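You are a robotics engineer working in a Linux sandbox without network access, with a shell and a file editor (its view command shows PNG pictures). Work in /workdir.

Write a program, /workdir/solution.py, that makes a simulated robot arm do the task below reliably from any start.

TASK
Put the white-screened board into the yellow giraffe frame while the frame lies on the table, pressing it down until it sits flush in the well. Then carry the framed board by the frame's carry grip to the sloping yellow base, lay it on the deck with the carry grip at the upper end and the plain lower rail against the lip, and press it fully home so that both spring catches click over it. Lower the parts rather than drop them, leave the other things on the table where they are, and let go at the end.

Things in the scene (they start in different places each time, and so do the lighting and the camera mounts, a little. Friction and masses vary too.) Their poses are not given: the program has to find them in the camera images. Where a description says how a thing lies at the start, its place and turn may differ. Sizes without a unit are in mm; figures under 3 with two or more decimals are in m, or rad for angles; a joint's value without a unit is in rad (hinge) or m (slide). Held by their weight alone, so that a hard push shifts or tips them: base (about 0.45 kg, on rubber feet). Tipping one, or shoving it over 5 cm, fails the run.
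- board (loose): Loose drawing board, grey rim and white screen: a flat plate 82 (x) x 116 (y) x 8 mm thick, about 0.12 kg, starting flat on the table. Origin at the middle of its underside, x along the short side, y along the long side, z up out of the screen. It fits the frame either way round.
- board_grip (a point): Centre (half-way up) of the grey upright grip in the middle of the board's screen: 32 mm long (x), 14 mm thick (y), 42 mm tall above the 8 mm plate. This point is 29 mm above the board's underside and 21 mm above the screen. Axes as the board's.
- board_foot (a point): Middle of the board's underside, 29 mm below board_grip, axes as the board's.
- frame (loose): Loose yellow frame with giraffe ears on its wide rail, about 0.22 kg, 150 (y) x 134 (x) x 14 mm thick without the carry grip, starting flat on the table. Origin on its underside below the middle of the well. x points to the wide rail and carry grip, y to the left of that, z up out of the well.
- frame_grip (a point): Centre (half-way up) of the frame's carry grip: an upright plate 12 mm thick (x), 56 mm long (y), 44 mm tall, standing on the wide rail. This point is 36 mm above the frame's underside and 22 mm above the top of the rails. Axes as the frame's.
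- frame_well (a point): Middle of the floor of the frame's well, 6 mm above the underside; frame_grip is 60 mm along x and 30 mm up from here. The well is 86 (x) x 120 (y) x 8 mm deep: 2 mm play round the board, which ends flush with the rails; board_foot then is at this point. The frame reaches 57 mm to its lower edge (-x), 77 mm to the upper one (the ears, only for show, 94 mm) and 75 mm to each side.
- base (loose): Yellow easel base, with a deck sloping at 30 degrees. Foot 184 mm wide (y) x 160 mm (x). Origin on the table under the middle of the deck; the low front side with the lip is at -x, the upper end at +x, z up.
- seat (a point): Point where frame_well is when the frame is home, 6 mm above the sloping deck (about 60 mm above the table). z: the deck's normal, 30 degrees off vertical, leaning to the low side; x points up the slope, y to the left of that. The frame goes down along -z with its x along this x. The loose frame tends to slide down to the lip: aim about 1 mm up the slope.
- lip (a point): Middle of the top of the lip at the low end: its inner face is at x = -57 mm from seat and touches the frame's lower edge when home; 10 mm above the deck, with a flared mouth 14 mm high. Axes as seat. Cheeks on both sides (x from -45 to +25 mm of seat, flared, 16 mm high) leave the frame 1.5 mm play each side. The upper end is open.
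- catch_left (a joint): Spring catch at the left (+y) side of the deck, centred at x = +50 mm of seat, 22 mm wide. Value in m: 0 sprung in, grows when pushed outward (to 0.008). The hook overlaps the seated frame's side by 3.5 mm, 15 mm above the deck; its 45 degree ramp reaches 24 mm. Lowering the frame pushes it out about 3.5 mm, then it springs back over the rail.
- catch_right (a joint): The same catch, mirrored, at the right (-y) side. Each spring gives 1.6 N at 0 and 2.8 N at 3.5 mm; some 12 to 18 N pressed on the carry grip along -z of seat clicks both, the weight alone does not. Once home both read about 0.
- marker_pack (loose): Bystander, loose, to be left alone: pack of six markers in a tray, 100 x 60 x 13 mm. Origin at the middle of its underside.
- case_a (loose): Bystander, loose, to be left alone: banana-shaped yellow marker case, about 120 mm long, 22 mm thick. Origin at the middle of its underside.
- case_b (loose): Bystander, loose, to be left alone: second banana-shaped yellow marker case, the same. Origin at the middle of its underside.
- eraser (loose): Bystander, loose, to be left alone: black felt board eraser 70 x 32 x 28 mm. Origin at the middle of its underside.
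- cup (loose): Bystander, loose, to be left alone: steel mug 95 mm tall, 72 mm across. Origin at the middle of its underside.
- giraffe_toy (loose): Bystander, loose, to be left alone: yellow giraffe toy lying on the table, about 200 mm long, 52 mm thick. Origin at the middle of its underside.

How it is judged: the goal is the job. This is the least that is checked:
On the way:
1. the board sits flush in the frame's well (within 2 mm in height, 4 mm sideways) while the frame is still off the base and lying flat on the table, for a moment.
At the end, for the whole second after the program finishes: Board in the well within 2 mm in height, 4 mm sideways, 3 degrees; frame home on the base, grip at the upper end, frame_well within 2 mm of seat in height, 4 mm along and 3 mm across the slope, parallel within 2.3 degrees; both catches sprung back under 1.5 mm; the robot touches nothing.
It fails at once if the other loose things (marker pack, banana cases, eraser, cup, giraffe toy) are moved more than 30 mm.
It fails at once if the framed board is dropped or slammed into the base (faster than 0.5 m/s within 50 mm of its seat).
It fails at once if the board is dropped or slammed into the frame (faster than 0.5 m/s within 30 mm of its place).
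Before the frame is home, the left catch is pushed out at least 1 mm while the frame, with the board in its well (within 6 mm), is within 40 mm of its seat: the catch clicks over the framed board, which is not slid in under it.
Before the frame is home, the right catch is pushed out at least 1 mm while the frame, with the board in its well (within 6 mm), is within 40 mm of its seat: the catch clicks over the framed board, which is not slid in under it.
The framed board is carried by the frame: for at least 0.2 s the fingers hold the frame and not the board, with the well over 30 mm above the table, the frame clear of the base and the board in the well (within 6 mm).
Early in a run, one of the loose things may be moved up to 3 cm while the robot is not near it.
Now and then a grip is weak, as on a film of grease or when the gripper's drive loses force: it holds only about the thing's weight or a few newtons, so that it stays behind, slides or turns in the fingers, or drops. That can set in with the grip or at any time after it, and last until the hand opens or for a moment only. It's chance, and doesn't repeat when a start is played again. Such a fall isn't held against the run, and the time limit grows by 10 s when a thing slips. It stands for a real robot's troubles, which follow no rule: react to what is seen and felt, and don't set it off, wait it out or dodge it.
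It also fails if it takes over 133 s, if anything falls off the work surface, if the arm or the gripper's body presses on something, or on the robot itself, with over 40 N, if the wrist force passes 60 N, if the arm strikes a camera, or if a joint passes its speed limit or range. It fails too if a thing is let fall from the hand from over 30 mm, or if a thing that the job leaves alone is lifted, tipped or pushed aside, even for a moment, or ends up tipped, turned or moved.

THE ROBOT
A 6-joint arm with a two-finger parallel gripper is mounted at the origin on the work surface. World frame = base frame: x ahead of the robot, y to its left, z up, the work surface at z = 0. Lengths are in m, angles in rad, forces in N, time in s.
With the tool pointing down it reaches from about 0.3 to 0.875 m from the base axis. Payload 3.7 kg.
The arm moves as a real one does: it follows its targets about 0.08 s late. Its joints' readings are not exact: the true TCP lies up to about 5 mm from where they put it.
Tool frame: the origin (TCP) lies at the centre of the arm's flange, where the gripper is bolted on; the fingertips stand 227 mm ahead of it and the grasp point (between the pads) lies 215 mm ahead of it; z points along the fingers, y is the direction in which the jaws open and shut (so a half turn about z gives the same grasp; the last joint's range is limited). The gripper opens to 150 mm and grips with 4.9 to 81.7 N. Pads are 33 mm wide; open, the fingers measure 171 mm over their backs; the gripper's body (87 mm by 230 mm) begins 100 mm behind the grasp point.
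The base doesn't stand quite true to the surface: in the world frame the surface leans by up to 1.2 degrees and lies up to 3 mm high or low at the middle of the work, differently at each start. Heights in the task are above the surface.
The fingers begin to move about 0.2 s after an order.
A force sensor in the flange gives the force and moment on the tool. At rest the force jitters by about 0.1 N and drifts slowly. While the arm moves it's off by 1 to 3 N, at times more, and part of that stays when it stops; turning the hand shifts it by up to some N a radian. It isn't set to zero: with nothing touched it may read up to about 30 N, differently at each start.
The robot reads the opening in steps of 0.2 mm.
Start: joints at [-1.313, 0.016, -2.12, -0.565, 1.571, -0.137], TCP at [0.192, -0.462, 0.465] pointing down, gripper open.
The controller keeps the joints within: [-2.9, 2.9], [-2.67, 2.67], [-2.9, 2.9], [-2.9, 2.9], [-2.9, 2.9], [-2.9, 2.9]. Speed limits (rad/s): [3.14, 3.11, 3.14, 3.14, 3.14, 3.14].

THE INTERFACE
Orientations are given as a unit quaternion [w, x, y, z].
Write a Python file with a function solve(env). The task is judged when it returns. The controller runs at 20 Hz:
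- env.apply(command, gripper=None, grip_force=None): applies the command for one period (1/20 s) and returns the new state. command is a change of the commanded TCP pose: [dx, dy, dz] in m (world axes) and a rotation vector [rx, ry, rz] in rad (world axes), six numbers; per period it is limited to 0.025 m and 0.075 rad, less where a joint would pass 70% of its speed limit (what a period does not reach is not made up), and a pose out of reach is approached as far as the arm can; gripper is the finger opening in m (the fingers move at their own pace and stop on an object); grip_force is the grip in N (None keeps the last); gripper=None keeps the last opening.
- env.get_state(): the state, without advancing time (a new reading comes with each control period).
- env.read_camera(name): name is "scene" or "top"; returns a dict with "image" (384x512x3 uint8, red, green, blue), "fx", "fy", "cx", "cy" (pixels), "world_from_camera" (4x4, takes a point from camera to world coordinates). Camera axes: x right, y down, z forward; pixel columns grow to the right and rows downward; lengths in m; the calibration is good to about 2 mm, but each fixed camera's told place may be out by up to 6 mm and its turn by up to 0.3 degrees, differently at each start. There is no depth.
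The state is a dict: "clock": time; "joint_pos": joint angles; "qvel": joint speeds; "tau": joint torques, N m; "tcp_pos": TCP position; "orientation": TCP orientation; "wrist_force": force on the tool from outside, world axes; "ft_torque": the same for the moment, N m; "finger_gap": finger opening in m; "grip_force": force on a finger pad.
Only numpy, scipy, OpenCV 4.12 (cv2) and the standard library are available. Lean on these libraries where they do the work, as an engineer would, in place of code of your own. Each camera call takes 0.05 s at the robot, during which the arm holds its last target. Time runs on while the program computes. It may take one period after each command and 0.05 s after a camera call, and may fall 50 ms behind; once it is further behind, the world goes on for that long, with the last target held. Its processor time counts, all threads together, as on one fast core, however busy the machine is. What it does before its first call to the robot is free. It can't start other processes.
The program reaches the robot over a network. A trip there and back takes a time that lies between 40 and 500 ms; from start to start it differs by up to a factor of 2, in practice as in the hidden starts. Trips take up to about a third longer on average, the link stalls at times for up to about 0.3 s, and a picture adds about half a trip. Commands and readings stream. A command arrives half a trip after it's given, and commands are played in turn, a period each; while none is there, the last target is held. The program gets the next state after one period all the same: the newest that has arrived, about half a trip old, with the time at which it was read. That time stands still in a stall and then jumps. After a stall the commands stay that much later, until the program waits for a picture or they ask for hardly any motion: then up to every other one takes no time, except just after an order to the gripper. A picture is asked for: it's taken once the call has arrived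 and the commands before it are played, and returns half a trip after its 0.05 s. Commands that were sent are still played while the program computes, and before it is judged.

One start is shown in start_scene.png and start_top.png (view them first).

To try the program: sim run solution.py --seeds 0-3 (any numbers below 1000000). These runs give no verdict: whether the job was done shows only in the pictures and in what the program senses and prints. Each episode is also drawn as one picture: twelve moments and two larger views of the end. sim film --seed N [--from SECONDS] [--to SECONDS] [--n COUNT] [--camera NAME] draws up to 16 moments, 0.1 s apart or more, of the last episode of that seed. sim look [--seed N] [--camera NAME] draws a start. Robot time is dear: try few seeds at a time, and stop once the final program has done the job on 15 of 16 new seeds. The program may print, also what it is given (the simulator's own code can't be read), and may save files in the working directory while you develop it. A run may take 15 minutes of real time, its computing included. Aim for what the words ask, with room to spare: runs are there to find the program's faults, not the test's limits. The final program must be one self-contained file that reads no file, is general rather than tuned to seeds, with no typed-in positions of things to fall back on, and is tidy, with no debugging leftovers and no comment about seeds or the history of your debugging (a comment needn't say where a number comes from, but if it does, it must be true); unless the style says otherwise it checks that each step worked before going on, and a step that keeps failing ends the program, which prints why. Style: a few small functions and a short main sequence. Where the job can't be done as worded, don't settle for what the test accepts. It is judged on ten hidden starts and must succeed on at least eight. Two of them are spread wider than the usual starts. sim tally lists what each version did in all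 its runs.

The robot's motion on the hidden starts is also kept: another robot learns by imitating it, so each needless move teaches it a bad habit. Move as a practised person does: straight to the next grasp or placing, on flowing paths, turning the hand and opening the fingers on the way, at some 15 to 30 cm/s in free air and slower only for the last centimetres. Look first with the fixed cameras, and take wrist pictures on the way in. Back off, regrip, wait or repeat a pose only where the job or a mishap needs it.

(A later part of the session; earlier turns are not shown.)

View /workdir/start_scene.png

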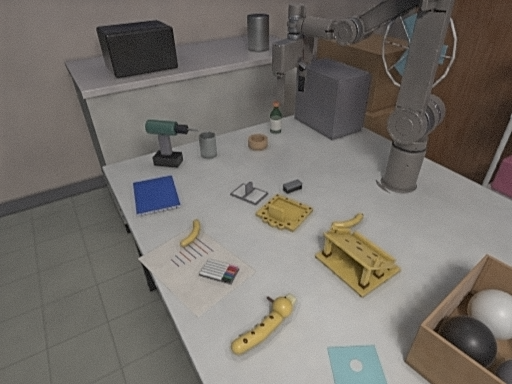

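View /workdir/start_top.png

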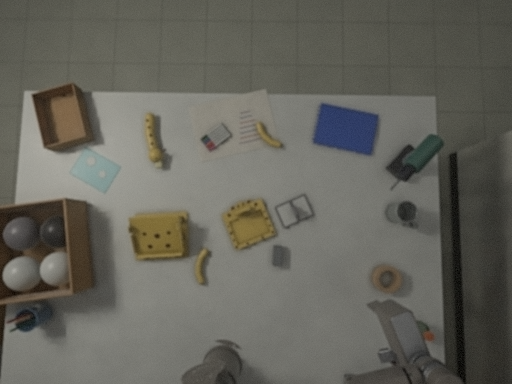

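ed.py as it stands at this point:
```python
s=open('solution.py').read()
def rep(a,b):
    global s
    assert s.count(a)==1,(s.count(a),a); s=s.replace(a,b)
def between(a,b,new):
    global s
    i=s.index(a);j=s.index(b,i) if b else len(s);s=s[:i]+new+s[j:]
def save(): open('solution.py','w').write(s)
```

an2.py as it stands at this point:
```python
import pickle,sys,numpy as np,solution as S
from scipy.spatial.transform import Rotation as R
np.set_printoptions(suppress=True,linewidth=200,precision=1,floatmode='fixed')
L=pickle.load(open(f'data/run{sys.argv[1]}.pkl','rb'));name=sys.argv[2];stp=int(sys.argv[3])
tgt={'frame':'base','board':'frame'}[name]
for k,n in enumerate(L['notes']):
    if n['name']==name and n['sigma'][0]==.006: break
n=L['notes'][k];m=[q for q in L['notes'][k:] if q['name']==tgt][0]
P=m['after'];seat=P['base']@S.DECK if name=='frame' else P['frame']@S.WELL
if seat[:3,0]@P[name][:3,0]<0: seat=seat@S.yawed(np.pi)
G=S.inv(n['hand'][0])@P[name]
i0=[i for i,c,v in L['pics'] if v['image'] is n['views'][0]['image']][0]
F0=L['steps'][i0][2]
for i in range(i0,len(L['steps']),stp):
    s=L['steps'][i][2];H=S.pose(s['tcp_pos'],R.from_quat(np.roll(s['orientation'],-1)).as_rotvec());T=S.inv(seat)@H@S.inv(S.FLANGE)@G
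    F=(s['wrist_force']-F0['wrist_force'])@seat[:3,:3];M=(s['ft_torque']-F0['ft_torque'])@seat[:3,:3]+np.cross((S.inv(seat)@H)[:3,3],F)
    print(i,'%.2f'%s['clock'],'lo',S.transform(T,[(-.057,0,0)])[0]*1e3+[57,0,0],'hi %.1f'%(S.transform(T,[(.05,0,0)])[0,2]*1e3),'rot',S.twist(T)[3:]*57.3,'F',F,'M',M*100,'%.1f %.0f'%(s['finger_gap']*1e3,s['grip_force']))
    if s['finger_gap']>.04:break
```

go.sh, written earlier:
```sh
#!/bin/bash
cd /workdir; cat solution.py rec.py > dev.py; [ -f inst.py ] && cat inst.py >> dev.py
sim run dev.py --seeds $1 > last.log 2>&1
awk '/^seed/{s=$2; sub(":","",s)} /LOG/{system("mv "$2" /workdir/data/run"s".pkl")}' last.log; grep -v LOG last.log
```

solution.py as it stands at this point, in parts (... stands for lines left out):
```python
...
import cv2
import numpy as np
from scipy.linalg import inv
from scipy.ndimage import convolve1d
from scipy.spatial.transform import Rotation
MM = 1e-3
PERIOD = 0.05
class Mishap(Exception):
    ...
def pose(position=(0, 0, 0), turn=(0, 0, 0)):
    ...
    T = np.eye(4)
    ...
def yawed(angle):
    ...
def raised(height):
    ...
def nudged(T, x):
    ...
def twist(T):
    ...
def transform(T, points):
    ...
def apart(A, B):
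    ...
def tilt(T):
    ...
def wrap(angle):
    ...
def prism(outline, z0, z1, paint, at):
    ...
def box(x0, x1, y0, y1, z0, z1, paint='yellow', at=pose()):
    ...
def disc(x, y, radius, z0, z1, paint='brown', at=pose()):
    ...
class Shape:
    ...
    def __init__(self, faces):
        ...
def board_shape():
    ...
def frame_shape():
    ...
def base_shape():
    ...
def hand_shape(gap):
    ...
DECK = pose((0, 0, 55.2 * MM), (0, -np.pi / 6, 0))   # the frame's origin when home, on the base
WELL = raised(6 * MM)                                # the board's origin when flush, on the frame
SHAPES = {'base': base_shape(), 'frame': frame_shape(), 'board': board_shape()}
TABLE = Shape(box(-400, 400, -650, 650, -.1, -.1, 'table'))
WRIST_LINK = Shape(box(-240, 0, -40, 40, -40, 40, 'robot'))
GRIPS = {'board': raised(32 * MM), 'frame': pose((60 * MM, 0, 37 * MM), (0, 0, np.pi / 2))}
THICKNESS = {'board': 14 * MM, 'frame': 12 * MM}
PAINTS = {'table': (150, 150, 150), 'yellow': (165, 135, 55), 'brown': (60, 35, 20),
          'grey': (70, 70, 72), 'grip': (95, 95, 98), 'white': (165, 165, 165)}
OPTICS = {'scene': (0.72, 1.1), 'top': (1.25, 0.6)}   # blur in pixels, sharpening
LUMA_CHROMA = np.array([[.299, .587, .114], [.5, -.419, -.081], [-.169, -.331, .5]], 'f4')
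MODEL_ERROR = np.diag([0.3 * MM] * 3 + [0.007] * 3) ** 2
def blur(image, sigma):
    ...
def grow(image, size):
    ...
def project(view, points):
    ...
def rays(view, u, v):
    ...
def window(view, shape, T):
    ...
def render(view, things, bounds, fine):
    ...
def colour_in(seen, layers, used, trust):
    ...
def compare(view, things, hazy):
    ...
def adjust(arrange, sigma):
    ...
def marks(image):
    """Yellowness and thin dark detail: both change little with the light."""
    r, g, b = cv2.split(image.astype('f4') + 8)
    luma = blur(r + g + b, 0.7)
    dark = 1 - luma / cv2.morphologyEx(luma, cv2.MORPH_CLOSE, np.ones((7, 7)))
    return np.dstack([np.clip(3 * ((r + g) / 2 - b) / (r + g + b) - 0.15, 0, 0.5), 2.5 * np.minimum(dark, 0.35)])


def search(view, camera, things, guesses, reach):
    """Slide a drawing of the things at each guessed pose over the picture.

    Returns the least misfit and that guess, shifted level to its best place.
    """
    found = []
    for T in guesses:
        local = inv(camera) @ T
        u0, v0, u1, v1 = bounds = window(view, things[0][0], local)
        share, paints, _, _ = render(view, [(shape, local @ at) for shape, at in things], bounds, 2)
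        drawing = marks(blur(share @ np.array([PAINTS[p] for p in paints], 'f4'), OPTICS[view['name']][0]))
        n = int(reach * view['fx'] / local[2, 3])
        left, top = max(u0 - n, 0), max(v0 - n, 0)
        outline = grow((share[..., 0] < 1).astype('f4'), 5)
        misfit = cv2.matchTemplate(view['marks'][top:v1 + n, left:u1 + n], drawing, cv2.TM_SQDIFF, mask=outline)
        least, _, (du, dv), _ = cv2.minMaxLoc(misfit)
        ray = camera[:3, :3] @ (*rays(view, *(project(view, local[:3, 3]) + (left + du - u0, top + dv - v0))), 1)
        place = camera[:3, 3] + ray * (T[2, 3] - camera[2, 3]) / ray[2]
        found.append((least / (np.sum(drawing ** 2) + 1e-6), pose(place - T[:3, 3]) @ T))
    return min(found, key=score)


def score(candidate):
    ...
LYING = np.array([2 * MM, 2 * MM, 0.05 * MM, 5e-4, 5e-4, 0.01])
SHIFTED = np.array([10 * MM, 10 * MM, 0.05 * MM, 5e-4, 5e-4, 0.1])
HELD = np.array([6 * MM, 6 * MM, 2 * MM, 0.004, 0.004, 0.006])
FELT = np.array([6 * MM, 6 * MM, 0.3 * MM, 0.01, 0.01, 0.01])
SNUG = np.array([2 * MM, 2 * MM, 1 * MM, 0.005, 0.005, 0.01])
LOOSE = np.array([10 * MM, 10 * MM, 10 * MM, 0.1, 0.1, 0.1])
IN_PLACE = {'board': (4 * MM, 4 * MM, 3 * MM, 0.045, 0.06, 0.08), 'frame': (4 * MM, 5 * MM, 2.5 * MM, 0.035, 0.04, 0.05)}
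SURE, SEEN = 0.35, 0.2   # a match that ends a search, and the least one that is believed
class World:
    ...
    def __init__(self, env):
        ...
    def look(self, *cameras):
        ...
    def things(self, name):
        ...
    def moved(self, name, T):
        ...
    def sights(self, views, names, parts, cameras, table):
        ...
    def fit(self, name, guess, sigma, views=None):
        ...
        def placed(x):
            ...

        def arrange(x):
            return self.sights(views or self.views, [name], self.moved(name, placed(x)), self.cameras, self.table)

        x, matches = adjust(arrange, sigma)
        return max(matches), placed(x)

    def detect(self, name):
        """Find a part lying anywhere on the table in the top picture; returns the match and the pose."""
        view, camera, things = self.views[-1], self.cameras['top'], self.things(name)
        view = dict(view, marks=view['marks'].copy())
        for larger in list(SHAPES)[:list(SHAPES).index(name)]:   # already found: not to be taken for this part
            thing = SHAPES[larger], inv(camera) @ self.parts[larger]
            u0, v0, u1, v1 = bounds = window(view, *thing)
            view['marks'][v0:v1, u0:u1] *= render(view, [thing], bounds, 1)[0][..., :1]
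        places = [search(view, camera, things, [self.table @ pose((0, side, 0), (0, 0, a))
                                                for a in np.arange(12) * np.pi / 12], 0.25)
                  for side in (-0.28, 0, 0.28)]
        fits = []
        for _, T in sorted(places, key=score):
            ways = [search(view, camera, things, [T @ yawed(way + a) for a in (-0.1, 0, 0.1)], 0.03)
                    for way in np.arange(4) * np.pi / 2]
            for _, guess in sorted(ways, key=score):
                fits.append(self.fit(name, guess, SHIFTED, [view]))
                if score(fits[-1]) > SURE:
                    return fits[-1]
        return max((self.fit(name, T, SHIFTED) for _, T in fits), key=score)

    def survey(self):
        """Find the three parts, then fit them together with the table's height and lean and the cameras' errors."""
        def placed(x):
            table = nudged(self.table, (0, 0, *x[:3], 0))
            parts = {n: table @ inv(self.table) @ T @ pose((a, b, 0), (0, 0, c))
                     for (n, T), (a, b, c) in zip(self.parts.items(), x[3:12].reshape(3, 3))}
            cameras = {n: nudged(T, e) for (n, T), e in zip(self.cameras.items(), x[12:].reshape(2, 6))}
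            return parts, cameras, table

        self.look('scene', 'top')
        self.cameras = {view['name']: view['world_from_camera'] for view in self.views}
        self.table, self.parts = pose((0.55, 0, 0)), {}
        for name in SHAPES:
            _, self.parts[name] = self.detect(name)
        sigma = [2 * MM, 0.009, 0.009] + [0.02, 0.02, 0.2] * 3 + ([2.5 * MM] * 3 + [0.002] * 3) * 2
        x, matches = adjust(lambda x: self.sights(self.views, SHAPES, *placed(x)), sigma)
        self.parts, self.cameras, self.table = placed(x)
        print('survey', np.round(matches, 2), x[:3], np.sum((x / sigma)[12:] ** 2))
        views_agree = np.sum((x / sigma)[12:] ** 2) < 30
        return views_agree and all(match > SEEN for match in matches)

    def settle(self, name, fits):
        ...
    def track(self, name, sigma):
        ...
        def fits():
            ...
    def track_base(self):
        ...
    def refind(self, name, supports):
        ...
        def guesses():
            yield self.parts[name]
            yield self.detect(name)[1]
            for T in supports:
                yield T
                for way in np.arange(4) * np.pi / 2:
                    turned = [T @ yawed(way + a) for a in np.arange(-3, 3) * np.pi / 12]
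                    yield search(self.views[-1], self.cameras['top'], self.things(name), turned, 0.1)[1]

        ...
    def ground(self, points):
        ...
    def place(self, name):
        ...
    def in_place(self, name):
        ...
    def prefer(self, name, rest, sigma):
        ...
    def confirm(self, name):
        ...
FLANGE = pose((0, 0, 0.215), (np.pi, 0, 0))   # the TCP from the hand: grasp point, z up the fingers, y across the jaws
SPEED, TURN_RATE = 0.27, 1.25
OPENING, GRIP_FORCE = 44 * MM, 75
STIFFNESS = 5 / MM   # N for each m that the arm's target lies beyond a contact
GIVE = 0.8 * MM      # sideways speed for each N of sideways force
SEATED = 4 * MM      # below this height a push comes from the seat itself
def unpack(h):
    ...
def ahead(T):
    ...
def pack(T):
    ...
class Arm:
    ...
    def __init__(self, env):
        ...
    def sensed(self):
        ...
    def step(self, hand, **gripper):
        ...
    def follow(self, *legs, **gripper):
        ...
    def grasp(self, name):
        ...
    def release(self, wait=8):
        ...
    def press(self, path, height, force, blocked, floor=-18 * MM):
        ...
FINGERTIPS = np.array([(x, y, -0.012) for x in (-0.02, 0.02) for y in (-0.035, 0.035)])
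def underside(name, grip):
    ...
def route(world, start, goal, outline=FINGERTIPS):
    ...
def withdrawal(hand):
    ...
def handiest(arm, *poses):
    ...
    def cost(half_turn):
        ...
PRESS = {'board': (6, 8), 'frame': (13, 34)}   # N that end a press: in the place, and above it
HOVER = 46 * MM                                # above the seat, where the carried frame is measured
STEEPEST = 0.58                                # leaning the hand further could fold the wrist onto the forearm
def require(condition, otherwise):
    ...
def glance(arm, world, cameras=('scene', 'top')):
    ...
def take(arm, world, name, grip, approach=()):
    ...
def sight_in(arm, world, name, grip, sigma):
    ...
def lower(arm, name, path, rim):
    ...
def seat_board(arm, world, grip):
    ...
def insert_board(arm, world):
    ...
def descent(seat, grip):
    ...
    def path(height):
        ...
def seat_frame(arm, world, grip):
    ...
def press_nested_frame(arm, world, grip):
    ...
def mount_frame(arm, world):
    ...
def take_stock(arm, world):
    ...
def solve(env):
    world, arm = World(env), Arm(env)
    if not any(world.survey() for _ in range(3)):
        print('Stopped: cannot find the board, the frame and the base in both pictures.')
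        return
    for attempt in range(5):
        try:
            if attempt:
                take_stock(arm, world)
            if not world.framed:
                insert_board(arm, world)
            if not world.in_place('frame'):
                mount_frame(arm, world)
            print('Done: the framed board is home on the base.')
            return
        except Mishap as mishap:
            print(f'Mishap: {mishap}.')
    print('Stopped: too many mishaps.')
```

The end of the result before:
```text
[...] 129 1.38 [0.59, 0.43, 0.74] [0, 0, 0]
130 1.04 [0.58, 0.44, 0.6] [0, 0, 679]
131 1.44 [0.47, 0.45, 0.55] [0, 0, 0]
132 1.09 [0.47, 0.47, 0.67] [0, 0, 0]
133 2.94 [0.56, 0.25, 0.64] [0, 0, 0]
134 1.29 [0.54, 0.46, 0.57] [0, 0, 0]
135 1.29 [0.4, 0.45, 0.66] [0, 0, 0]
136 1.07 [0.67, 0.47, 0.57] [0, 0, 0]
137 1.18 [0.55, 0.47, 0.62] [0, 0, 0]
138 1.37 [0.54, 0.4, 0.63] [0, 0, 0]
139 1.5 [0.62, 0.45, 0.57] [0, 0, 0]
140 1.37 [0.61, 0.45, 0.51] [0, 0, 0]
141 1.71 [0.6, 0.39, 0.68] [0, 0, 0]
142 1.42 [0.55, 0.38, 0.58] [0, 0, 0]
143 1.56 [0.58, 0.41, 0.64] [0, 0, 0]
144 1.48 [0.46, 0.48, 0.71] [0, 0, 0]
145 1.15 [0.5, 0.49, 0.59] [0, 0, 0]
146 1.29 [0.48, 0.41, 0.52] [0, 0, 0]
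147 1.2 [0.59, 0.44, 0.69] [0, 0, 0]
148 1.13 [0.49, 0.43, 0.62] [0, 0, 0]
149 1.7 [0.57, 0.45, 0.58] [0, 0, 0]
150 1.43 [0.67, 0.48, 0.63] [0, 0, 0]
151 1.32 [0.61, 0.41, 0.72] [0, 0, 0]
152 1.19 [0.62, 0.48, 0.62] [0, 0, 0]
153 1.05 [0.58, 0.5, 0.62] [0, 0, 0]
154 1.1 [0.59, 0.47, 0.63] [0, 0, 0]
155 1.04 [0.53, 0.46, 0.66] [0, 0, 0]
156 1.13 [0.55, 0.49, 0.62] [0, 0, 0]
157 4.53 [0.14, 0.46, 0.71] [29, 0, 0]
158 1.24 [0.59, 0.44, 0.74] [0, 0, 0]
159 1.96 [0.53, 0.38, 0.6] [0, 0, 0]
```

```bash
cd /workdir && export OMP_NUM_THREADS=1 OPENBLAS_NUM_THREADS=1; cat > t12.py <<'E'
import solution as S,pickle,time,numpy as np,cv2,sys
np.set_printoptions(precision=3,suppress=True)
d=pickle.load(open('data/s5.pkl','rb'));old=dict(pickle.load(open('data/looks.pkl','rb')));out=[]
se=S.search
def search(*a):
    r=se(*a);print('  search',round(float(r[0]),2),S.twist(r[1])[[0,1,5]]);return r
S.search=search
ft=S.World.fit
def fit(*a):
    r=ft(*a);print('  fit',round(float(r[0]),2),S.twist(r[1])[[0,1,5]]);return r
S.World.fit=fit
for i in (157,133):
    im=cv2.imread(f'pics/look_{i-87}.png')
    w=S.World(None);v=dict(d['top'][0],image=im[...,::-1],name='top');v['marks']=S.marks(v['image'])
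    w.views=[v];w.cameras={'top':v['world_from_camera']};w.table=S.pose((.55,0,0))
    for n in list(S.SHAPES)[:2]:print(i,n,S.twist(old[i][n])[[0,1,5]]);a,w.parts[n]=w.detect(n)
    out.append(im[100:320,60:420])
cv2.imwrite('z.png',cv2.resize(np.hstack(out),None,fx=2.5,fy=2.5,interpolation=cv2.INTER_CUBIC))
E
python3 t12.py
```

View /workdir/z.png

```text
157 base [ 0.439  0.303 -0.239]
  search 0.45 [ 0.639 -0.067  2.356]
  search 0.46 [ 0.63  -0.071  2.356]
  search 0.56 [0.422 0.337 0.   ]
  search 0.45 [ 0.635 -0.074  2.256]
  search 0.42 [ 0.631 -0.07  -2.456]
  search 0.42 [ 0.624 -0.06  -0.885]
  search 0.45 [ 0.617 -0.084  0.785]
  fit 0.05 [ 0.62  -0.067 -0.896]
  fit 0.1 [ 0.63  -0.071 -2.453]
  fit 0.05 [ 0.627 -0.08   2.252]
  fit 0.11 [ 0.612 -0.085  0.694]
  search 0.45 [ 0.634 -0.071  2.256]
  search 0.43 [ 0.63  -0.071 -2.456]
  search 0.42 [ 0.623 -0.06  -0.885]
  search 0.45 [ 0.619 -0.085  0.785]
  fit 0.05 [ 0.619 -0.067 -0.902]
  fit 0.1 [ 0.63  -0.071 -2.455]
  fit 0.1 [ 0.613 -0.084  0.7  ]
  fit 0.04 [ 0.628 -0.079  2.25 ]
  search 0.57 [ 0.422  0.337 -0.1  ]
  search 0.59 [0.422 0.32  1.571]
  search 0.6 [0.432 0.334 3.042]
  search 0.57 [ 0.436  0.337 -1.571]
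  fit 0.08 [ 0.446  0.33  -1.576]
  fit -0.02 [ 0.418  0.333 -0.17 ]
  fit 0.13 [0.419 0.325 1.457]
  fit 0.01 [0.442 0.333 2.909]
  fit 0.04 [ 0.611 -0.067 -0.892]
  fit 0.09 [ 0.63  -0.071 -2.454]
  fit 0.09 [ 0.625 -0.083  2.256]
  fit 0.13 [ 0.612 -0.085  0.681]
  fit 0.03 [ 0.612 -0.068 -0.894]
  fit 0.09 [ 0.629 -0.072 -2.453]
  fit 0.12 [ 0.612 -0.085  0.687]
  fit 0.08 [ 0.625 -0.082  2.255]
  fit 0.08 [ 0.446  0.327 -1.579]
  fit -0.02 [ 0.418  0.334 -0.175]
  fit 0.14 [0.419 0.325 1.453]
  fit 0.01 [0.442 0.334 2.906]
157 frame [ 0.626 -0.083  2.238]
  search 0.26 [ 0.631 -0.077  2.356]
  search 0.25 [ 0.63  -0.082  2.356]
  search 0.58 [0.353 0.498 2.356]
  search 0.18 [ 0.627 -0.082  2.256]
  search 0.26 [ 0.63  -0.064 -2.456]
  search 0.25 [ 0.609 -0.06  -0.885]
  search 0.27 [ 0.609 -0.081  0.685]
  fit 0.46 [ 0.626 -0.083  2.238]
133 base [ 0.434 -0.321  0.09 ]
  search 0.2 [ 0.431 -0.322  0.   ]
  search 0.57 [0.575 0.228 1.309]
  search 0.57 [0.802 0.538 0.   ]
  search 0.18 [ 0.434 -0.319  0.1  ]
  search 0.35 [ 0.441 -0.329  1.471]
  search 0.28 [ 0.451 -0.319 -3.042]
  search 0.35 [ 0.441 -0.315 -1.471]
  fit 0.56 [ 0.434 -0.321  0.09 ]
133 frame [0.58  0.221 1.483]
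  search 0.95 [ 0.773 -0.233  2.618]
  search 0.33 [0.582 0.232 1.571]
  search 0.39 [0.581 0.231 1.571]
  search 0.38 [0.582 0.232 1.571]
  search 0.42 [0.596 0.218 3.142]
  search 0.39 [ 0.582  0.239 -1.671]
  search 0.42 [0.565 0.249 0.   ]
  fit 0.25 [0.58  0.221 1.484]
  fit 0.07 [ 0.582  0.246 -1.651]
  fit 0.03 [ 0.567  0.237 -0.026]
  fit 0.02 [0.594 0.233 3.075]
  search 0.38 [0.581 0.231 1.571]
  search 0.42 [0.602 0.249 3.042]
  search 0.39 [ 0.581  0.238 -1.671]
  search 0.43 [0.563 0.242 0.1  ]
  fit 0.25 [0.58  0.221 1.484]
  fit 0.07 [ 0.582  0.246 -1.651]
  fit 0.01 [0.594 0.234 3.066]
  fit 0.03 [ 0.567  0.237 -0.022]
  search 0.95 [ 0.769 -0.229  2.718]
  search 0.97 [ 0.763 -0.204 -2.194]
  search 0.99 [ 0.788 -0.233 -0.424]
  search 0.98 [ 0.759 -0.204  1.147]
  fit 0.01 [ 0.764 -0.238  2.548]
  fit -0.01 [ 0.759 -0.199 -2.259]
  fit -0.01 [ 0.758 -0.202  1.024]
  fit -0.0 [ 0.786 -0.221 -0.496]
  fit 0.25 [0.58  0.221 1.483]
  fit 0.06 [ 0.582  0.246 -1.645]
  fit 0.03 [ 0.567  0.237 -0.028]
  fit 0.02 [0.594 0.233 3.074]
  fit 0.25 [0.58  0.221 1.483]
  fit 0.06 [ 0.582  0.246 -1.645]
  fit 0.01 [0.594 0.234 3.071]
  fit 0.03 [ 0.567  0.237 -0.027]
  fit 0.06 [ 0.755 -0.25   2.395]
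  fit -0.0 [ 0.758 -0.199 -2.291]
  fit -0.01 [ 0.758 -0.202  1.021]
  fit -0.01 [ 0.785 -0.215 -0.466]
```

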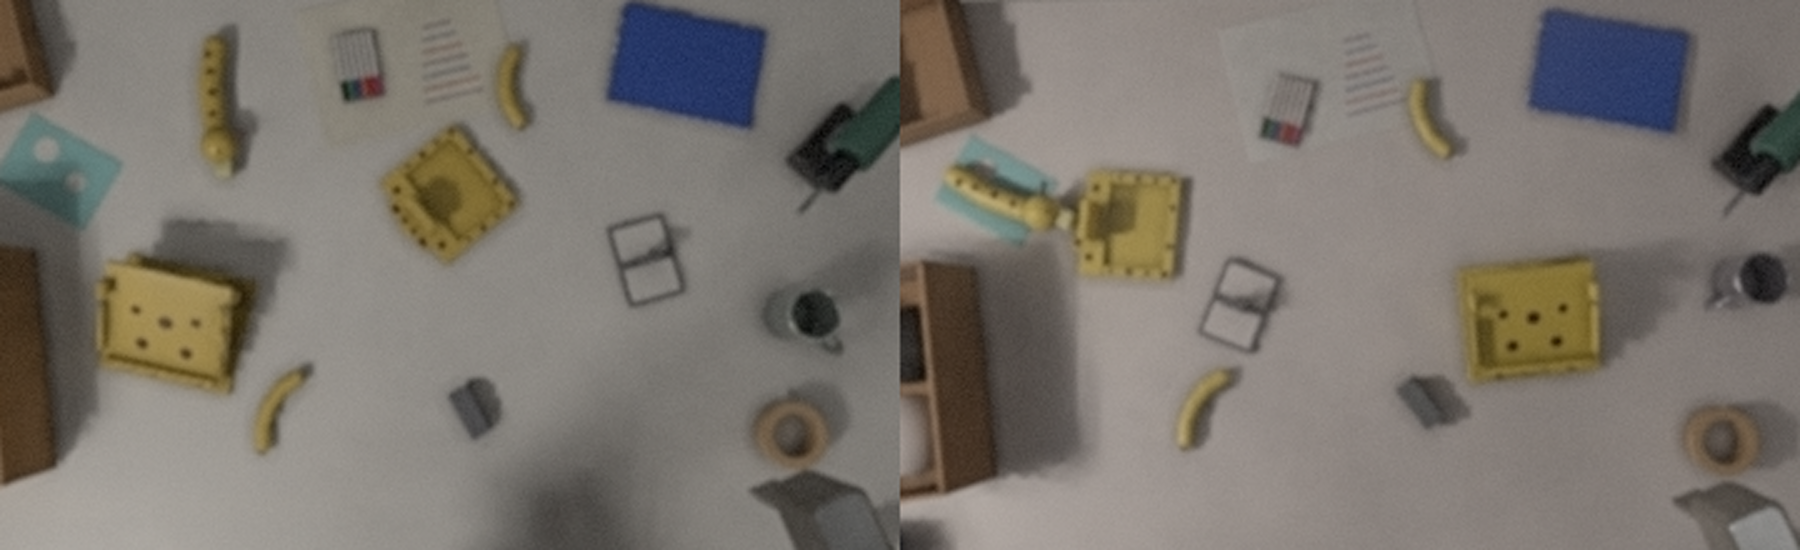

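```bash
cd /workdir && export OMP_NUM_THREADS=1 OPENBLAS_NUM_THREADS=1; nproc; cat > t13.py <<'E'
import pickle,time,numpy as np,cv2,sys,types
src=open('solution.py').read()
size,ye,cap=sys.argv[1:4]
src=src.replace(".astype('f4'), 5)\n        misfit",f".astype('f4'), {size})\n        misfit")
if ye=='min': src=src.replace("((r + g) / 2 - b)","(np.minimum(r, g) - b)")
src=src.replace("2.5 * np.minimum(dark, 0.35)",f"2.5 * np.minimum(dark, {cap})")
S=types.ModuleType('S');exec(src,S.__dict__)
d=pickle.load(open('data/s5.pkl','rb'));old=dict(pickle.load(open('data/looks.pkl','rb')));out=[]
ft=S.World.fit;cnt=[0]
def fit(*a): cnt[0]+=1;return ft(*a)
S.World.fit=fit
bad=[];extra=[]
for i in range(100,160):
    im=cv2.imread(f'pics/look_{i-87}.png')
    w=S.World(None);v=dict(d['top'][0],image=im[...,::-1],name='top');v['marks']=S.marks(v['image'])
    w.views=[v];w.cameras={'top':v['world_from_camera']};w.table=S.pose((.55,0,0))
    for n in S.SHAPES:
        cnt[0]=0;a,w.parts[n]=w.detect(n)
        if a<.24: bad.append((i,n))
        elif cnt[0]>1: extra.append((i,n,cnt[0]))
print(sys.argv[1:],bad,extra)
E
for v in "5 min .35" "9 min .35" "13 min .35" "9 mean .35" "13 mean .35" "9 min .25"; do python3 t13.py $v & done; wait
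```

```text
1
['13', 'mean', '.35'] [] [(114, 'frame', 2), (122, 'frame', 2), (133, 'frame', 24), (141, 'frame', 2), (157, 'base', 9), (158, 'frame', 3), (159, 'base', 9)]
['9', 'min', '.35'] [] [(103, 'frame', 2), (113, 'frame', 3), (122, 'frame', 3), (133, 'frame', 24), (141, 'frame', 2), (143, 'frame', 2), (150, 'frame', 2), (157, 'base', 9), (159, 'base', 9)]
['13', 'min', '.35'] [] [(113, 'frame', 2), (114, 'frame', 2), (122, 'frame', 4), (133, 'frame', 24), (141, 'frame', 2), (157, 'base', 9), (158, 'frame', 3), (159, 'base', 9)]
['9', 'mean', '.35'] [] [(103, 'frame', 2), (114, 'frame', 3), (122, 'frame', 2), (133, 'frame', 24), (141, 'frame', 2), (150, 'frame', 2), (157, 'base', 9), (159, 'base', 9)]
['5', 'min', '.35'] [(157, 'base')] [(103, 'frame', 2), (110, 'frame', 2), (114, 'frame', 2), (129, 'frame', 4), (131, 'frame', 4), (133, 'frame', 24), (134, 'board', 5), (149, 'board', 5), (150, 'frame', 2), (158, 'frame', 2), (159, 'base', 9)]
['9', 'min', '.25'] [] [(113, 'frame', 3), (114, 'frame', 2), (131, 'frame', 2), (133, 'frame', 24), (157, 'base', 9), (159, 'base', 9)]
```

```bash
cd /workdir && export OMP_NUM_THREADS=1 OPENBLAS_NUM_THREADS=1; python3 - <<'E'
from ed import *
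rep(".astype('f4'), 5)\n        misfit",".astype('f4'), 9)\n        misfit")
rep("((r + g) / 2 - b)","(np.minimum(r, g) - b)")
rep("2.5 * np.minimum(dark, 0.35)","2.5 * np.minimum(dark, 0.25)")
between("        places = [search(view, camera, things, [self.table","    def survey",'''        broad = [(0, y, 0) for y in (-0.28, 0, 0.28)], 0.25
        narrow = [(x, y, 0) for x in (-0.15, 0, 0.15) for y in np.arange(-3, 4) * 0.15], 0.08
        for centres, reach in (broad, narrow):
            places = [search(view, camera, things, [self.table @ pose(c, (0, 0, a)) for a in np.arange(12) * np.pi / 12], reach)
                      for c in centres]
            fits = []
            for _, T in sorted(places, key=score)[:3 if reach > 0.1 else 6]:
                ways = [search(view, camera, things, [T @ yawed(way + a) for a in (-0.1, 0, 0.1)], 0.03)
                        for way in np.arange(4) * np.pi / 2]
                for _, guess in sorted(ways, key=score):
                    fits.append(self.fit(name, guess, SHIFTED, [view]))
                    if score(fits[-1]) > SURE:
                        return fits[-1]
            best = max((self.fit(name, T, SHIFTED) for _, T in fits), key=score)
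''') if 0 else None
rep('''    def detect(self, name):
        """Find a part lying anywhere on the table in the top picture; returns the match and the pose."""''',
'''    def detect(self, name, zones=3):
        """Find a part lying anywhere on the table in the top picture; returns the match and the pose.

        The likeliest spot in each of some zones, side by side across the table, is tried.
        """''')
rep('''        places = [search(view, camera, things, [self.table @ pose((0, side, 0), (0, 0, a))
                                                for a in np.arange(12) * np.pi / 12], 0.25)
                  for side in (-0.28, 0, 0.28)]
''','''        places = [search(view, camera, things, [self.table @ pose((0, side, 0), (0, 0, a))
                                                for a in np.arange(12) * np.pi / 12], (0.6 / zones, 0.25))
                  for side in np.linspace(-0.5, 0.5, 2 * zones + 1)[1::2]]
''')
rep('''    """Slide a drawing of the things at each guessed pose over the picture.
''','''    """Slide a drawing of the things at each guessed pose over the picture, up to `reach` across and down it.
''')
rep('''        n = int(reach * view['fx'] / local[2, 3])
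        left, top = max(u0 - n, 0), max(v0 - n, 0)
''','''        nu, nv = (np.broadcast_to(reach, 2) * view['fx'] / local[2, 3]).astype(int)
        left, top = max(u0 - nu, 0), max(v0 - nv, 0)
''')
rep("[top:v1 + n, left:u1 + n]","[top:v1 + nv, left:u1 + nu]")
rep("    def survey(self):","    def survey(self, zones):")
rep("_, self.parts[name] = self.detect(name)","_, self.parts[name] = self.detect(name, zones)")
rep("any(world.survey() for _ in range(3))","any(world.survey(zones) for zones in (3, 5, 8))")
rep('''            yield self.detect(name)[1]
            for T in supports:
                yield T
''','''            yield from supports
            yield self.detect(name)[1]
            for T in supports:
''')
save()
E
python3 t13.py 9 x .25; ./go.sh 8,130,9
```

```text
['9', 'x', '.25'] [] [(113, 'frame', 3), (114, 'frame', 2), (131, 'frame', 2), (133, 'frame', 24), (157, 'base', 5), (159, 'base', 5)]
seed 8: ran (37.96 s, 4.03 s of it while the program computed)
  peaks (forces smoothed over 0.04 s; joint_speed as a share of its limit): {'wrist_N': 22.83, 'joint_speed': 0.5}
  printed:
    2.9 #0 survey [0.56 0.49 0.6  0.62 0.46 0.56] [ 0.0006 -0.0066  0.0047] 2.0699151943277796
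    7.2 #67   track board [0.17, 0.17, 0.55] [-16.   -6.8   0.1   0.    0.   -4.5]
    7.3 #67   track frame [0.44] [-0.2  0.2  0.   0.   0.   1.2]
    7.3 #67   track base [0.47] [ 0.3  0.9 -0.  -0.  -0.  -0.7]
    14.1 #163   track board [0.43, 0.43] [ 9.8  2.7  0.8 -1.8  1.  -1.5]
    14.2 #163 free [  0.4   0.   -0.2 -11.2   8.9  -1. ]
    14.3 #163   track frame [0.4] [ 0.5 -0.   0.   0.   0.  -1.9]
    18.1 #240 press -0.6 -2.3 9.5 0 0.0
    26.1 #353   track frame [0.32, 0.01, 0.01] [ 5.   1.1 -3.9 -0.5 -2.5  0.3]
    26.6 #353 free [ 0.2 -0.  -0.  -1.5 -7.5  1.7]
    26.7 #353   track base [0.4] [ 0.3  0.1 -0.  -0.  -0.   4. ]
    32.5 #469 press -0.5 -3.5 15.1 0 -1.1
    35.8 #496   track base [0.41] [ 0.4 -1.1 -0.  -0.  -0.   7.7]
    36.2 #496 confirm frame 0.39 0.37
    36.2 #496 error frame [ 0.1  1.9  0.  -3.3  1.  -9.4]
    36.4 #496 confirm board 0.42 0.39
    36.4 #496 error board [-0.  -1.5  1.4  4.2 -1.  -5.8]
    36.4 #496 Done: the framed board is home on the base.
    qmin [-2.7212 -2.5016] peak 21.892631273292494
seed 130: ran (34.77 s, 4.07 s of it while the program computed)
  peaks (forces smoothed over 0.04 s; joint_speed as a share of its limit): {'wrist_N': 34.55, 'joint_speed': 0.5}
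  printed:
    3.1 #0 survey [0.43 0.48 0.58 0.61 0.46 0.57] [0.0021 0.0084 0.0069] 2.4652665558880953
    7.0 #64   track board [0.56] [ 0.1  0.1 -0.   0.  -0.1 -3.2]
    7.2 #64   track frame [0.45, 0.46] [ -1.7 -16.4  -0.   -0.1  -0.   -1.8]
    7.3 #64   track base [0.32, 0.31] [ 0.1 -0.  -0.  -0.1 -0.   4.6]
    13.7 #164   track board [0.43] [-2.3  1.5 -1.6  0.4 -0.5 -0.5]
    13.8 #164 free [ -1.2   0.2  -1.    9.3 -11.4  -3.1]
    13.8 #164   track frame [0.45] [-0.2  0.3  0.   0.  -0.  -1.4]
    17.4 #236 press -0.9 -2.6 8.6 0 0.0
    24.9 #347   track frame [0.32, 0.01, 0.32] [-1.  -2.   0.8  0.8  0.8  6.1]
    25.1 #347 free [  0.   -0.6   0.4 -14.1   8.4  13.2]
    25.1 #347   track base [0.36] [-0.3 -0.4 -0.  -0.   0.   1.6]
    29.8 #441 press 0.4 -3.1 19.4 2 -0.2
    32.6 #468   track base [0.37] [-0.9 -2.  -0.  -0.  -0.  -2.3]
    33.1 #468 confirm frame 0.25 0.27
    33.1 #468 error frame [ 0.5  2.6 -0.6  1.6 -2.6  2.3]
    33.3 #468 confirm board 0.38 0.4
    33.3 #468 error board [ 0.1  0.5 -0.1  1.2 -0.9  2.5]
    33.3 #468 Done: the framed board is home on the base.
    qmin [-2.7363 -2.3794] peak 36.12691072961933
seed 9: ran (36.26 s, 2.67 s of it while the program computed)
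  peaks (forces smoothed over 0.04 s; joint_speed as a share of its limit): {'wrist_N': 24.44, 'joint_speed': 0.47}
  printed:
    2.9 #0 survey [0.63 0.57 0.7  0.52 0.38 0.64] [ 0.0005 -0.0053  0.0143] 6.69277131921306
    5.6 #36   track board [0.24, 0.7] [ 3.2 23.5 -0.  -0.   0.  -2.7]
    5.6 #36   track frame [0.56] [-0.2  0.1 -0.  -0.   0.   1. ]
    5.7 #36   track base [0.63] [-0.1  0.  -0.  -0.  -0.   1.7]
    11.4 #116   track board [0.64] [-3.5 -2.1 -1.6 -0.1  0.6 -2.4]
    11.5 #116 free [-0.5  0.2 -0.5 -0.7  6.3 -4. ]
    11.5 #116   track frame [0.47] [-0.1  0.3  0.  -0.   0.   0.8]
    16.8 #222 press -2.3 -4.0 10.9 1 0.0
    24.6 #342   track frame [0.5] [ 5.7  6.3 -1.9  2.7 -1.4 -2.6]
    24.7 #342 free [ 0.4  0.4  0.3 10.9 -5.2 -7. ]
    24.9 #342   track base [0.57] [-0.4 -0.3 -0.  -0.  -0.  -2.6]
    31.1 #466 press -0.3 -3.4 25.8 0 -1.8
    34.3 #493   track base [0.53] [-0.  -0.7 -0.   0.  -0.   1.4]
    34.5 #493 confirm frame 0.42 0.44
    34.5 #493 error frame [ 0.5  1.8 -0.4  3.5 -2.   1.5]
    34.7 #493 confirm board 0.41 0.41
    34.7 #493 error board [-1.2 -0.1  0.3  0.8  2.2 -3.4]
    34.7 #493 Done: the framed board is home on the base.
    qmin [-2.2575 -1.8698] peak 25.950863823894508
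seed 8 drawn, picture: /workdir/pics/film_32_8.png
seed 9 drawn, picture: /workdir/pics/film_32_9.png
seed 130 drawn, picture: /workdir/pics/film_32_130.png
3 run
```

```bash
cd /workdir && export OMP_NUM_THREADS=1 OPENBLAS_NUM_THREADS=1; for s in 8 9 130; do python3 an2.py $s frame 3 | tail -n +10; echo; done
```

```text
379 28.07 lo [18.4 -0.1 26.3] hi 26.4 rot [-0.2 -0.0 -0.2] F [0.1 0.2 0.8] M [-5.9 -5.7  0.2] 11.7 75
382 28.23 lo [18.3 -0.1 25.7] hi 25.9 rot [-0.2 -0.1 -0.2] F [-0.2 -0.2  0.9] M [  4.3 -14.6  -1.6] 11.7 75
385 28.38 lo [16.9 -0.1 23.9] hi 24.0 rot [-0.2 -0.0 -0.2] F [-0.4 -0.0  0.8] M [  1.8 -18.9   0.3] 11.7 75
388 28.55 lo [15.8 -0.1 22.3] hi 22.3 rot [-0.2  0.0 -0.2] F [-0.1 -0.0  0.4] M [ 1.3 -5.8  0.1] 11.7 75
391 28.71 lo [15.1  0.2 21.1] hi 21.1 rot [-0.1 -0.0 -0.2] F [0.2 2.2 2.9] M [-30.5 -20.9  13.3] 11.7 75
394 28.83 lo [15.0  0.2 20.9] hi 21.0 rot [-0.1 -0.0 -0.2] F [0.0 1.8 3.1] M [-21.6 -20.2   9.6] 11.7 75
397 29.01 lo [14.6  0.2 19.9] hi 20.0 rot [-0.1 -0.1 -0.2] F [0.7 2.1 3.6] M [-23.5 -14.8  11.2] 11.7 75
400 29.16 lo [13.6  0.2 18.7] hi 18.7 rot [-0.1  0.0 -0.2] F [0.5 2.0 4.8] M [-16.3 -22.8   9.6] 11.7 75
403 29.29 lo [13.2 -0.1 17.7] hi 17.8 rot [-0.2 -0.0 -0.2] F [0.5 1.1 7.5] M [-12.6 -42.2   6.0] 11.7 75
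406 29.46 lo [12.3 -0.1 16.3] hi 16.4 rot [-0.2 -0.0 -0.2] F [ 1.5  0.9 11.8] M [  5.6 -55.2   2.8] 11.7 75
409 29.60 lo [12.4 -0.1 15.9] hi 16.2 rot [-0.2 -0.1 -0.2] F [ 0.4  0.8 17.6] M [  6.4 -84.4   1.1] 11.7 75
412 29.74 lo [10.9 -0.3 14.3] hi 14.3 rot [-0.2  0.0 -0.2] F [1.1 2.1 0.8] M [-18.9  -3.2  15.6] 11.7 75
415 29.88 lo [ 9.5  0.0 12.9] hi 12.6 rot [-0.2  0.2 -0.2] F [0.1 0.3 1.4] M [ 13.6 -18.0   3.2] 11.7 75
418 30.06 lo [ 9.5  0.5 12.0] hi 11.9 rot [-0.2  0.1 -0.2] F [0.5 0.0 1.8] M [16.2 -3.4  0.3] 11.7 75
421 30.20 lo [ 9.0  0.7 11.0] hi 10.9 rot [-0.2  0.1 -0.2] F [ 0.9 -0.0  1.5] M [12.4 -2.8  2.7] 11.7 75
424 30.36 lo [ 9.0  0.9 10.7] hi 10.7 rot [-0.2  0.0 -0.2] F [ 0.4 -0.1  1.6] M [12.5 -7.9 -0.0] 11.7 75
427 30.50 lo [8.2 1.0 9.5] hi 9.5 rot [-0.2 -0.0 -0.2] F [0.9 0.2 1.1] M [2.1 0.7 3.4] 11.7 75
430 30.65 lo [7.1 1.0 7.9] hi 7.9 rot [-0.2 -0.0 -0.2] F [1.1 0.5 0.8] M [-7.7  6.0  4.8] 11.7 75
433 30.81 lo [6.2 1.0 6.6] hi 6.7 rot [-0.2 -0.0 -0.2] F [0.9 0.3 0.8] M [ 0.2 -0.5  2.3] 11.7 75
436 30.94 lo [5.6 1.0 6.2] hi 6.2 rot [-0.2 -0.0 -0.2] F [1.3 0.3 0.5] M [ 0.8 -0.4  3.8] 11.7 75
439 31.07 lo [5.6 1.0 6.2] hi 6.3 rot [-0.2 -0.0 -0.2] F [ 1.5  0.2 -0.1] M [2.9 5.2 3.4] 11.7 75
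442 31.25 lo [4.1 1.0 4.8] hi 4.8 rot [-0.2 -0.0 -0.2] F [0.8 0.3 1.1] M [ 7.5 -4.7  4.0] 11.7 75
445 31.41 lo [2.7 1.0 3.3] hi 3.2 rot [-0.2  0.0 -0.2] F [0.9 0.0 0.9] M [15.0 -1.0  1.9] 11.7 75
448 31.55 lo [2.0 1.0 2.5] hi 2.4 rot [-0.2  0.0 -0.2] F [1.1 0.2 0.8] M [8.7 5.6 4.0] 11.7 75
451 31.70 lo [1.9 1.0 2.4] hi 2.3 rot [-0.2  0.0 -0.2] F [0.8 0.5 0.5] M [1.2 5.6 3.2] 11.7 75
454 31.86 lo [1.7 1.0 1.9] hi 1.9 rot [-0.2 -0.0 -0.2] F [1.1 0.2 1.1] M [ 7.4 -0.1  2.2] 11.7 75
457 31.99 lo [0.8 1.0 0.8] hi 0.8 rot [-0.2 -0.0 -0.2] F [1.4 0.4 1.1] M [-0.2 17.1 -0.8] 11.7 75
460 32.14 lo [ 0.4  1.0 -0.1] hi 0.1 rot [-0.2 -0.1 -0.2] F [4.5 0.7 9.1] M [ 2.1 40.0 11.8] 11.7 75
463 32.26 lo [ 0.5  1.0 -0.6] hi -0.1 rot [-0.2 -0.2 -0.2] F [ 6.8  1.0 12.7] M [-0.2 55.5 18.2] 11.7 75
466 32.46 lo [ 0.5  1.0 -0.7] hi -0.2 rot [-0.2 -0.3 -0.2] F [ 6.1  0.7 13.0] M [ 4.7 62.7 16.5] 11.7 75
469 32.56 lo [ 0.6  1.1 -1.1] hi -0.4 rot [-0.2 -0.4 -0.2] F [ 8.7  1.0 16.5] M [ 6.8 51.1 25.9] 11.7 76
472 32.74 lo [ 0.7  1.1 -1.4] hi -0.5 rot [-0.1 -0.5 -0.2] F [ 7.3 -0.1 24.2] M [ 5.1 22.5 19.2] 11.7 76
475 32.87 lo [ 0.7  1.1 -1.5] hi -0.5 rot [-0.1 -0.5 -0.2] F [ 7.1 -0.1 24.1] M [ 5.5 23.0 18.5] 11.7 76
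478 33.06 lo [ 0.7  1.1 -1.5] hi -0.6 rot [-0.1 -0.5 -0.2] F [ 6.9 -0.3 25.0] M [ 8.8 13.2 19.8] 11.7 76
481 33.20 lo [ 0.7  1.1 -1.5] hi -0.6 rot [-0.1 -0.5 -0.2] F [ 6.9 -0.2 26.0] M [ 7.6  7.5 18.8] 11.7 76
484 33.33 lo [ 0.6  1.2 -1.6] hi -0.7 rot [-0.1 -0.5 -0.2] F [4.9 1.5 6.4] M [-12.9 -11.5   9.6] 12.4 1
487 33.50 lo [-2.0  1.1 -2.7] hi -2.6 rot [-0.2 -0.1 -0.2] F [ 1.7 -0.2  3.6] M [  2.2 -15.3  -2.0] 37.9 0
490 33.66 lo [-2.4  1.1 -2.9] hi -2.9 rot [-0.2  0.0 -0.2] F [ 2.0 -0.2  3.7] M [ 5.8 -9.3 -1.0] 43.7 0

368 26.26 lo [18.7 -0.5 26.1] hi 26.1 rot [-0.0  0.0  0.1] F [0.3 0.8 0.5] M [-20.7   7.2   6.4] 11.7 75
371 26.39 lo [18.9 -0.3 25.7] hi 25.8 rot [ 0.0 -0.1  0.1] F [0.5 0.5 0.9] M [-14.6   6.6   4.9] 11.7 75
374 26.55 lo [17.9 -0.3 24.0] hi 24.1 rot [-0.0 -0.0  0.1] F [0.3 0.5 0.2] M [-13.1   9.0   5.1] 11.7 75
377 26.71 lo [17.1 -0.3 22.8] hi 22.8 rot [-0.0 -0.0  0.1] F [0.0 0.1 0.3] M [-0.5 -1.7  1.3] 11.7 75
380 26.84 lo [16.5 -0.3 21.6] hi 21.7 rot [ 0.0 -0.0  0.1] F [0.4 1.8 3.2] M [-29.8 -15.1  13.1] 11.7 75
383 27.00 lo [16.1 -0.3 20.9] hi 21.0 rot [ 0.0 -0.0  0.1] F [0.2 2.1 4.0] M [-29.4 -27.6  16.3] 11.7 75
386 27.18 lo [15.9 -0.2 20.4] hi 20.5 rot [ 0.0 -0.1  0.1] F [0.1 2.2 4.4] M [-30.5 -33.6  14.3] 11.7 75
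389 27.32 lo [15.0 -0.3 19.0] hi 19.1 rot [ 0.0 -0.0  0.1] F [0.4 2.5 5.5] M [-29.4 -38.0  16.4] 11.7 75
392 27.47 lo [14.2 -0.3 17.6] hi 17.7 rot [ 0.0 -0.0  0.1] F [1.8 2.4 7.1] M [-44.6  -4.2  16.9] 11.7 75
395 27.62 lo [13.7 -0.2 16.5] hi 16.6 rot [ 0.0 -0.1  0.1] F [2.1 1.6 9.9] M [-20.7 -30.3   9.5] 11.7 75
398 27.74 lo [13.6 -0.1 16.4] hi 16.5 rot [ 0.0 -0.1  0.1] F [ 2.7  1.3 10.4] M [-15.1 -24.8   4.0] 11.7 75
401 27.93 lo [13.6  0.5 15.8] hi 16.2 rot [ 0.1 -0.2  0.1] F [ 2.1  0.8 16.9] M [-11.2 -66.2   0.6] 11.7 75
404 28.07 lo [13.4  0.8 15.1] hi 15.5 rot [ 0.1 -0.3  0.1] F [-0.0  0.4 11.0] M [-89.3 -75.5  15.2] 11.7 75
407 28.23 lo [10.4  0.3 12.5] hi 12.4 rot [-0.1  0.1  0.2] F [0.9 1.1 1.1] M [ 0.7 -4.2 10.4] 11.7 75
410 28.37 lo [ 9.1  0.2 11.0] hi 10.7 rot [-0.1  0.2  0.2] F [1.4 1.2 1.6] M [-9.9 11.7 12.7] 11.7 75
413 28.52 lo [ 9.1  0.6 10.9] hi 10.7 rot [-0.1  0.2  0.2] F [0.1 1.0 0.5] M [-11.2  13.5  10.3] 11.7 75
416 28.67 lo [ 9.3  1.0 10.8] hi 10.6 rot [-0.1  0.1  0.2] F [-1.0  0.9  1.0] M [-18.5   6.2  10.9] 11.7 75
419 28.82 lo [ 9.5  1.4 10.1] hi 10.1 rot [-0.0 -0.0  0.1] F [0.5 0.2 1.8] M [-1.5 -2.4  5.8] 11.7 75
422 28.97 lo [8.8 1.6 8.7] hi 8.8 rot [ 0.0 -0.0  0.1] F [0.7 0.2 0.8] M [-3.9 -1.1  6.8] 11.7 75
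425 29.09 lo [8.1 1.7 7.5] hi 7.6 rot [ 0.0 -0.1  0.1] F [1.3 0.6 0.8] M [-14.8  11.3   7.8] 11.7 75
428 29.27 lo [6.7 1.5 6.3] hi 6.3 rot [-0.0 -0.0  0.1] F [1.8 0.9 1.1] M [-10.3  10.1  11.3] 11.7 75
431 29.42 lo [6.6 1.5 6.3] hi 6.4 rot [-0.0 -0.0  0.1] F [2.1 0.9 0.2] M [-12.3  10.1   9.1] 11.7 75
434 29.56 lo [5.9 1.5 5.7] hi 5.8 rot [ 0.0 -0.0  0.1] F [1.6 0.2 1.3] M [7.6 7.9 4.2] 11.7 75
437 29.73 lo [4.3 1.4 4.1] hi 4.1 rot [-0.0  0.0  0.1] F [1.0 0.4 1.7] M [ 1.9 -4.6  6.2] 11.7 75
440 29.87 lo [3.6 1.4 3.2] hi 3.2 rot [-0.0  0.0  0.1] F [0.8 0.5 1.9] M [-1.1 -9.2  6.2] 11.7 75
443 30.02 lo [3.0 1.4 2.6] hi 2.5 rot [-0.0  0.0  0.1] F [0.9 0.7 1.4] M [-5.7 -1.6  9.1] 11.7 75
446 30.16 lo [3.0 1.4 2.6] hi 2.5 rot [-0.0  0.0  0.1] F [0.6 0.7 1.1] M [-7.4 -2.5  9.4] 11.7 75
449 30.32 lo [2.6 1.4 1.9] hi 1.9 rot [-0.0 -0.0  0.1] F [1.4 0.8 1.4] M [-10.8   9.9   8.5] 11.7 75
452 30.48 lo [1.0 1.3 0.3] hi 0.2 rot [-0.0  0.0  0.1] F [1.2 0.7 1.8] M [3.8 0.4 8.8] 11.7 75
455 30.60 lo [ 1.1  1.4 -0.3] hi -0.2 rot [-0.0 -0.1  0.1] F [ 3.4 -1.1  6.2] M [15.4 38.5 13.9] 11.7 75
458 30.77 lo [ 1.2  1.4 -0.5] hi -0.3 rot [ 0.0 -0.1  0.1] F [ 3.9 -0.9  7.9] M [ 4.8 36.9 17.9] 11.7 75
461 30.93 lo [ 1.2  1.4 -0.6] hi -0.3 rot [ 0.0 -0.1  0.1] F [ 4.0 -1.3  8.6] M [ 6.4 42.6 18.7] 11.7 75
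464 31.07 lo [ 1.4  1.5 -1.0] hi -0.5 rot [ 0.0 -0.3  0.1] F [ 2.0 -4.0 21.0] M [-3.2 -9.6  4.3] 11.7 75
467 31.23 lo [ 1.5  1.6 -1.3] hi -0.5 rot [ 0.0 -0.4  0.1] F [ 1.4 -5.8 26.1] M [  1.2 -21.5  -5.1] 11.7 75
470 31.38 lo [ 1.5  1.6 -1.3] hi -0.5 rot [ 0.0 -0.4  0.1] F [ 1.4 -5.8 26.1] M [ -0.8 -23.0  -5.8] 11.7 75
473 31.51 lo [ 1.5  1.6 -1.3] hi -0.5 rot [ 0.0 -0.4  0.1] F [ 1.2 -5.8 26.2] M [  1.7 -26.8  -5.2] 11.7 75
476 31.67 lo [ 1.5  1.6 -1.3] hi -0.5 rot [ 0.0 -0.4  0.1] F [ 2.1 -4.8 25.8] M [-15.9 -24.4   1.6] 11.7 75
479 31.82 lo [ 1.5  1.6 -1.3] hi -0.5 rot [ 0.0 -0.4  0.1] F [ 1.8 -5.5 26.2] M [ -4.3 -22.7  -2.7] 11.7 75
482 31.97 lo [-0.5  1.6 -2.4] hi -2.1 rot [ 0.0 -0.1  0.1] F [1.9 0.6 2.1] M [-18.0  14.8   4.8] 22.7 0
485 32.12 lo [-1.5  1.4 -3.1] hi -3.0 rot [-0.0 -0.0  0.1] F [1.8 0.4 2.2] M [-10.6   8.2   3.6] 42.5 0

373 26.49 lo [18.7 -0.1 25.3] hi 25.5 rot [-0.2 -0.1 -0.1] F [ 0.1  0.1 -0.1] M [-2.0  4.0  3.7] 11.7 75
376 26.63 lo [17.5  0.1 23.7] hi 23.8 rot [-0.1 -0.0 -0.1] F [0.2 0.2 0.3] M [-3.5  0.3  4.8] 11.7 75
379 26.80 lo [16.4  0.2 22.1] hi 22.1 rot [-0.1 -0.0 -0.1] F [1.1 0.4 0.1] M [-10.6  30.5   7.2] 11.7 75
382 26.94 lo [15.6  0.2 20.8] hi 20.8 rot [-0.1  0.0 -0.1] F [ 0.9 -0.1  0.3] M [ 1.4 22.4  4.7] 11.7 75
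385 27.09 lo [15.4 -0.0 20.1] hi 20.2 rot [-0.1 -0.0 -0.1] F [ 1.1 -1.2  3.3] M [18.2  8.9 -3.1] 11.7 75
388 27.25 lo [14.9 -0.1 18.9] hi 19.1 rot [-0.2 -0.1 -0.1] F [ 1.4 -0.0  6.1] M [ -1.5 -13.6   6.3] 11.7 75
391 27.39 lo [14.1 -0.1 17.6] hi 17.7 rot [-0.2 -0.1 -0.1] F [ 1.9 -0.1  8.7] M [  8.3 -27.8  -0.2] 11.7 75
394 27.51 lo [14.0  0.0 16.7] hi 17.0 rot [-0.1 -0.2 -0.0] F [ 1.9  0.5 15.1] M [ 36.0 -58.7  -0.8] 11.7 75
397 27.70 lo [12.7 -0.1 15.0] hi 15.2 rot [-0.2 -0.1 -0.1] F [ 2.6  1.6 11.0] M [-99.7 -41.6  31.6] 11.7 75
400 27.83 lo [11.3  0.4 13.6] hi 13.5 rot [-0.1  0.0 -0.1] F [ 1.4 -0.2  1.1] M [-0.5 12.0  9.9] 11.7 75
403 28.00 lo [10.1  0.6 11.9] hi 11.8 rot [-0.0  0.1 -0.1] F [1.3 0.9 1.3] M [-16.3  11.4  16.5] 11.7 75
406 28.15 lo [ 9.9  0.5 11.2] hi 11.2 rot [-0.1  0.0 -0.1] F [0.8 0.8 1.6] M [-9.3  5.8 14.6] 11.7 75
409 28.30 lo [ 9.3  0.4 10.0] hi 10.0 rot [-0.1 -0.0 -0.1] F [0.7 0.2 1.3] M [-4.4 -9.2  9.0] 11.7 75
412 28.45 lo [8.2 0.6 8.6] hi 8.6 rot [-0.1  0.0 -0.1] F [ 1.7 -0.1  1.2] M [-0.5 16.0  6.7] 11.7 75
415 28.59 lo [7.2 0.7 7.3] hi 7.3 rot [-0.1  0.0 -0.0] F [ 1.8 -0.1  1.6] M [-5.3 16.2  7.5] 11.7 75
418 28.74 lo [6.2 0.8 6.2] hi 6.2 rot [-0.1  0.0 -0.0] F [1.6 0.3 1.3] M [-8.8 14.1 11.2] 11.7 75
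421 28.87 lo [5.7 0.6 5.6] hi 5.6 rot [-0.1 -0.0 -0.0] F [1.8 0.7 1.1] M [-13.2  18.6  13.6] 11.7 75
424 29.05 lo [4.2 0.5 4.0] hi 4.0 rot [-0.1  0.0 -0.1] F [1.7 1.3 1.4] M [-26.2  15.5  17.4] 11.7 75
427 29.16 lo [3.5 0.5 3.2] hi 3.1 rot [-0.1  0.0 -0.1] F [1.3 0.9 1.1] M [-16.8  10.4  13.2] 11.7 75
430 29.31 lo [2.7 0.5 2.2] hi 2.2 rot [-0.1  0.0 -0.1] F [1.4 1.1 0.9] M [-22.8  10.5  14.9] 11.7 75
433 29.48 lo [2.3 0.5 1.6] hi 1.6 rot [-0.1 -0.0 -0.1] F [1.5 1.9 1.4] M [-12.8  19.0  28.5] 11.7 75
436 29.62 lo [1.6 0.4 0.5] hi 0.6 rot [-0.1 -0.1 -0.1] F [2.1 0.6 9.2] M [ 43.3 -27.3   9.9] 11.7 75
439 29.80 lo [ 1.7  0.2 -0.2] hi 0.3 rot [-0.1 -0.2 -0.1] F [ 3.1  0.1 17.6] M [109.0 -57.2   0.3] 11.7 75
442 29.95 lo [ 1.8  0.0 -0.7] hi 0.0 rot [-0.2 -0.4 -0.0] F [ 3.0  0.5 24.3] M [114.9 -96.3   2.1] 11.7 75
445 30.09 lo [ 1.9 -0.1 -0.9] hi -0.0 rot [-0.2 -0.5 -0.0] F [ 2.9  1.9 30.3] M [ 113.6 -118.1   -3.3] 11.7 75
448 30.25 lo [ 2.0 -0.2 -1.2] hi -0.1 rot [-0.3 -0.6  0.0] F [ 2.8  3.1 38.5] M [ 106.3 -151.8    4.5] 11.7 75
451 30.38 lo [ 2.0 -0.2 -1.2] hi -0.1 rot [-0.3 -0.6  0.0] F [ 2.7  2.9 38.0] M [ 108.6 -151.5    3.2] 11.7 75
454 30.52 lo [ 0.3 -0.4 -1.7] hi -1.1 rot [-0.3 -0.3 -0.0] F [ 2.4 -0.6  2.9] M [10.8 16.5  0.2] 15.6 0
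457 30.70 lo [-1.6  0.2 -2.7] hi -2.6 rot [-0.1 -0.0 -0.1] F [ 1.9 -0.2  3.4] M [ 5.0 -6.7  0.6] 40.9 0
```

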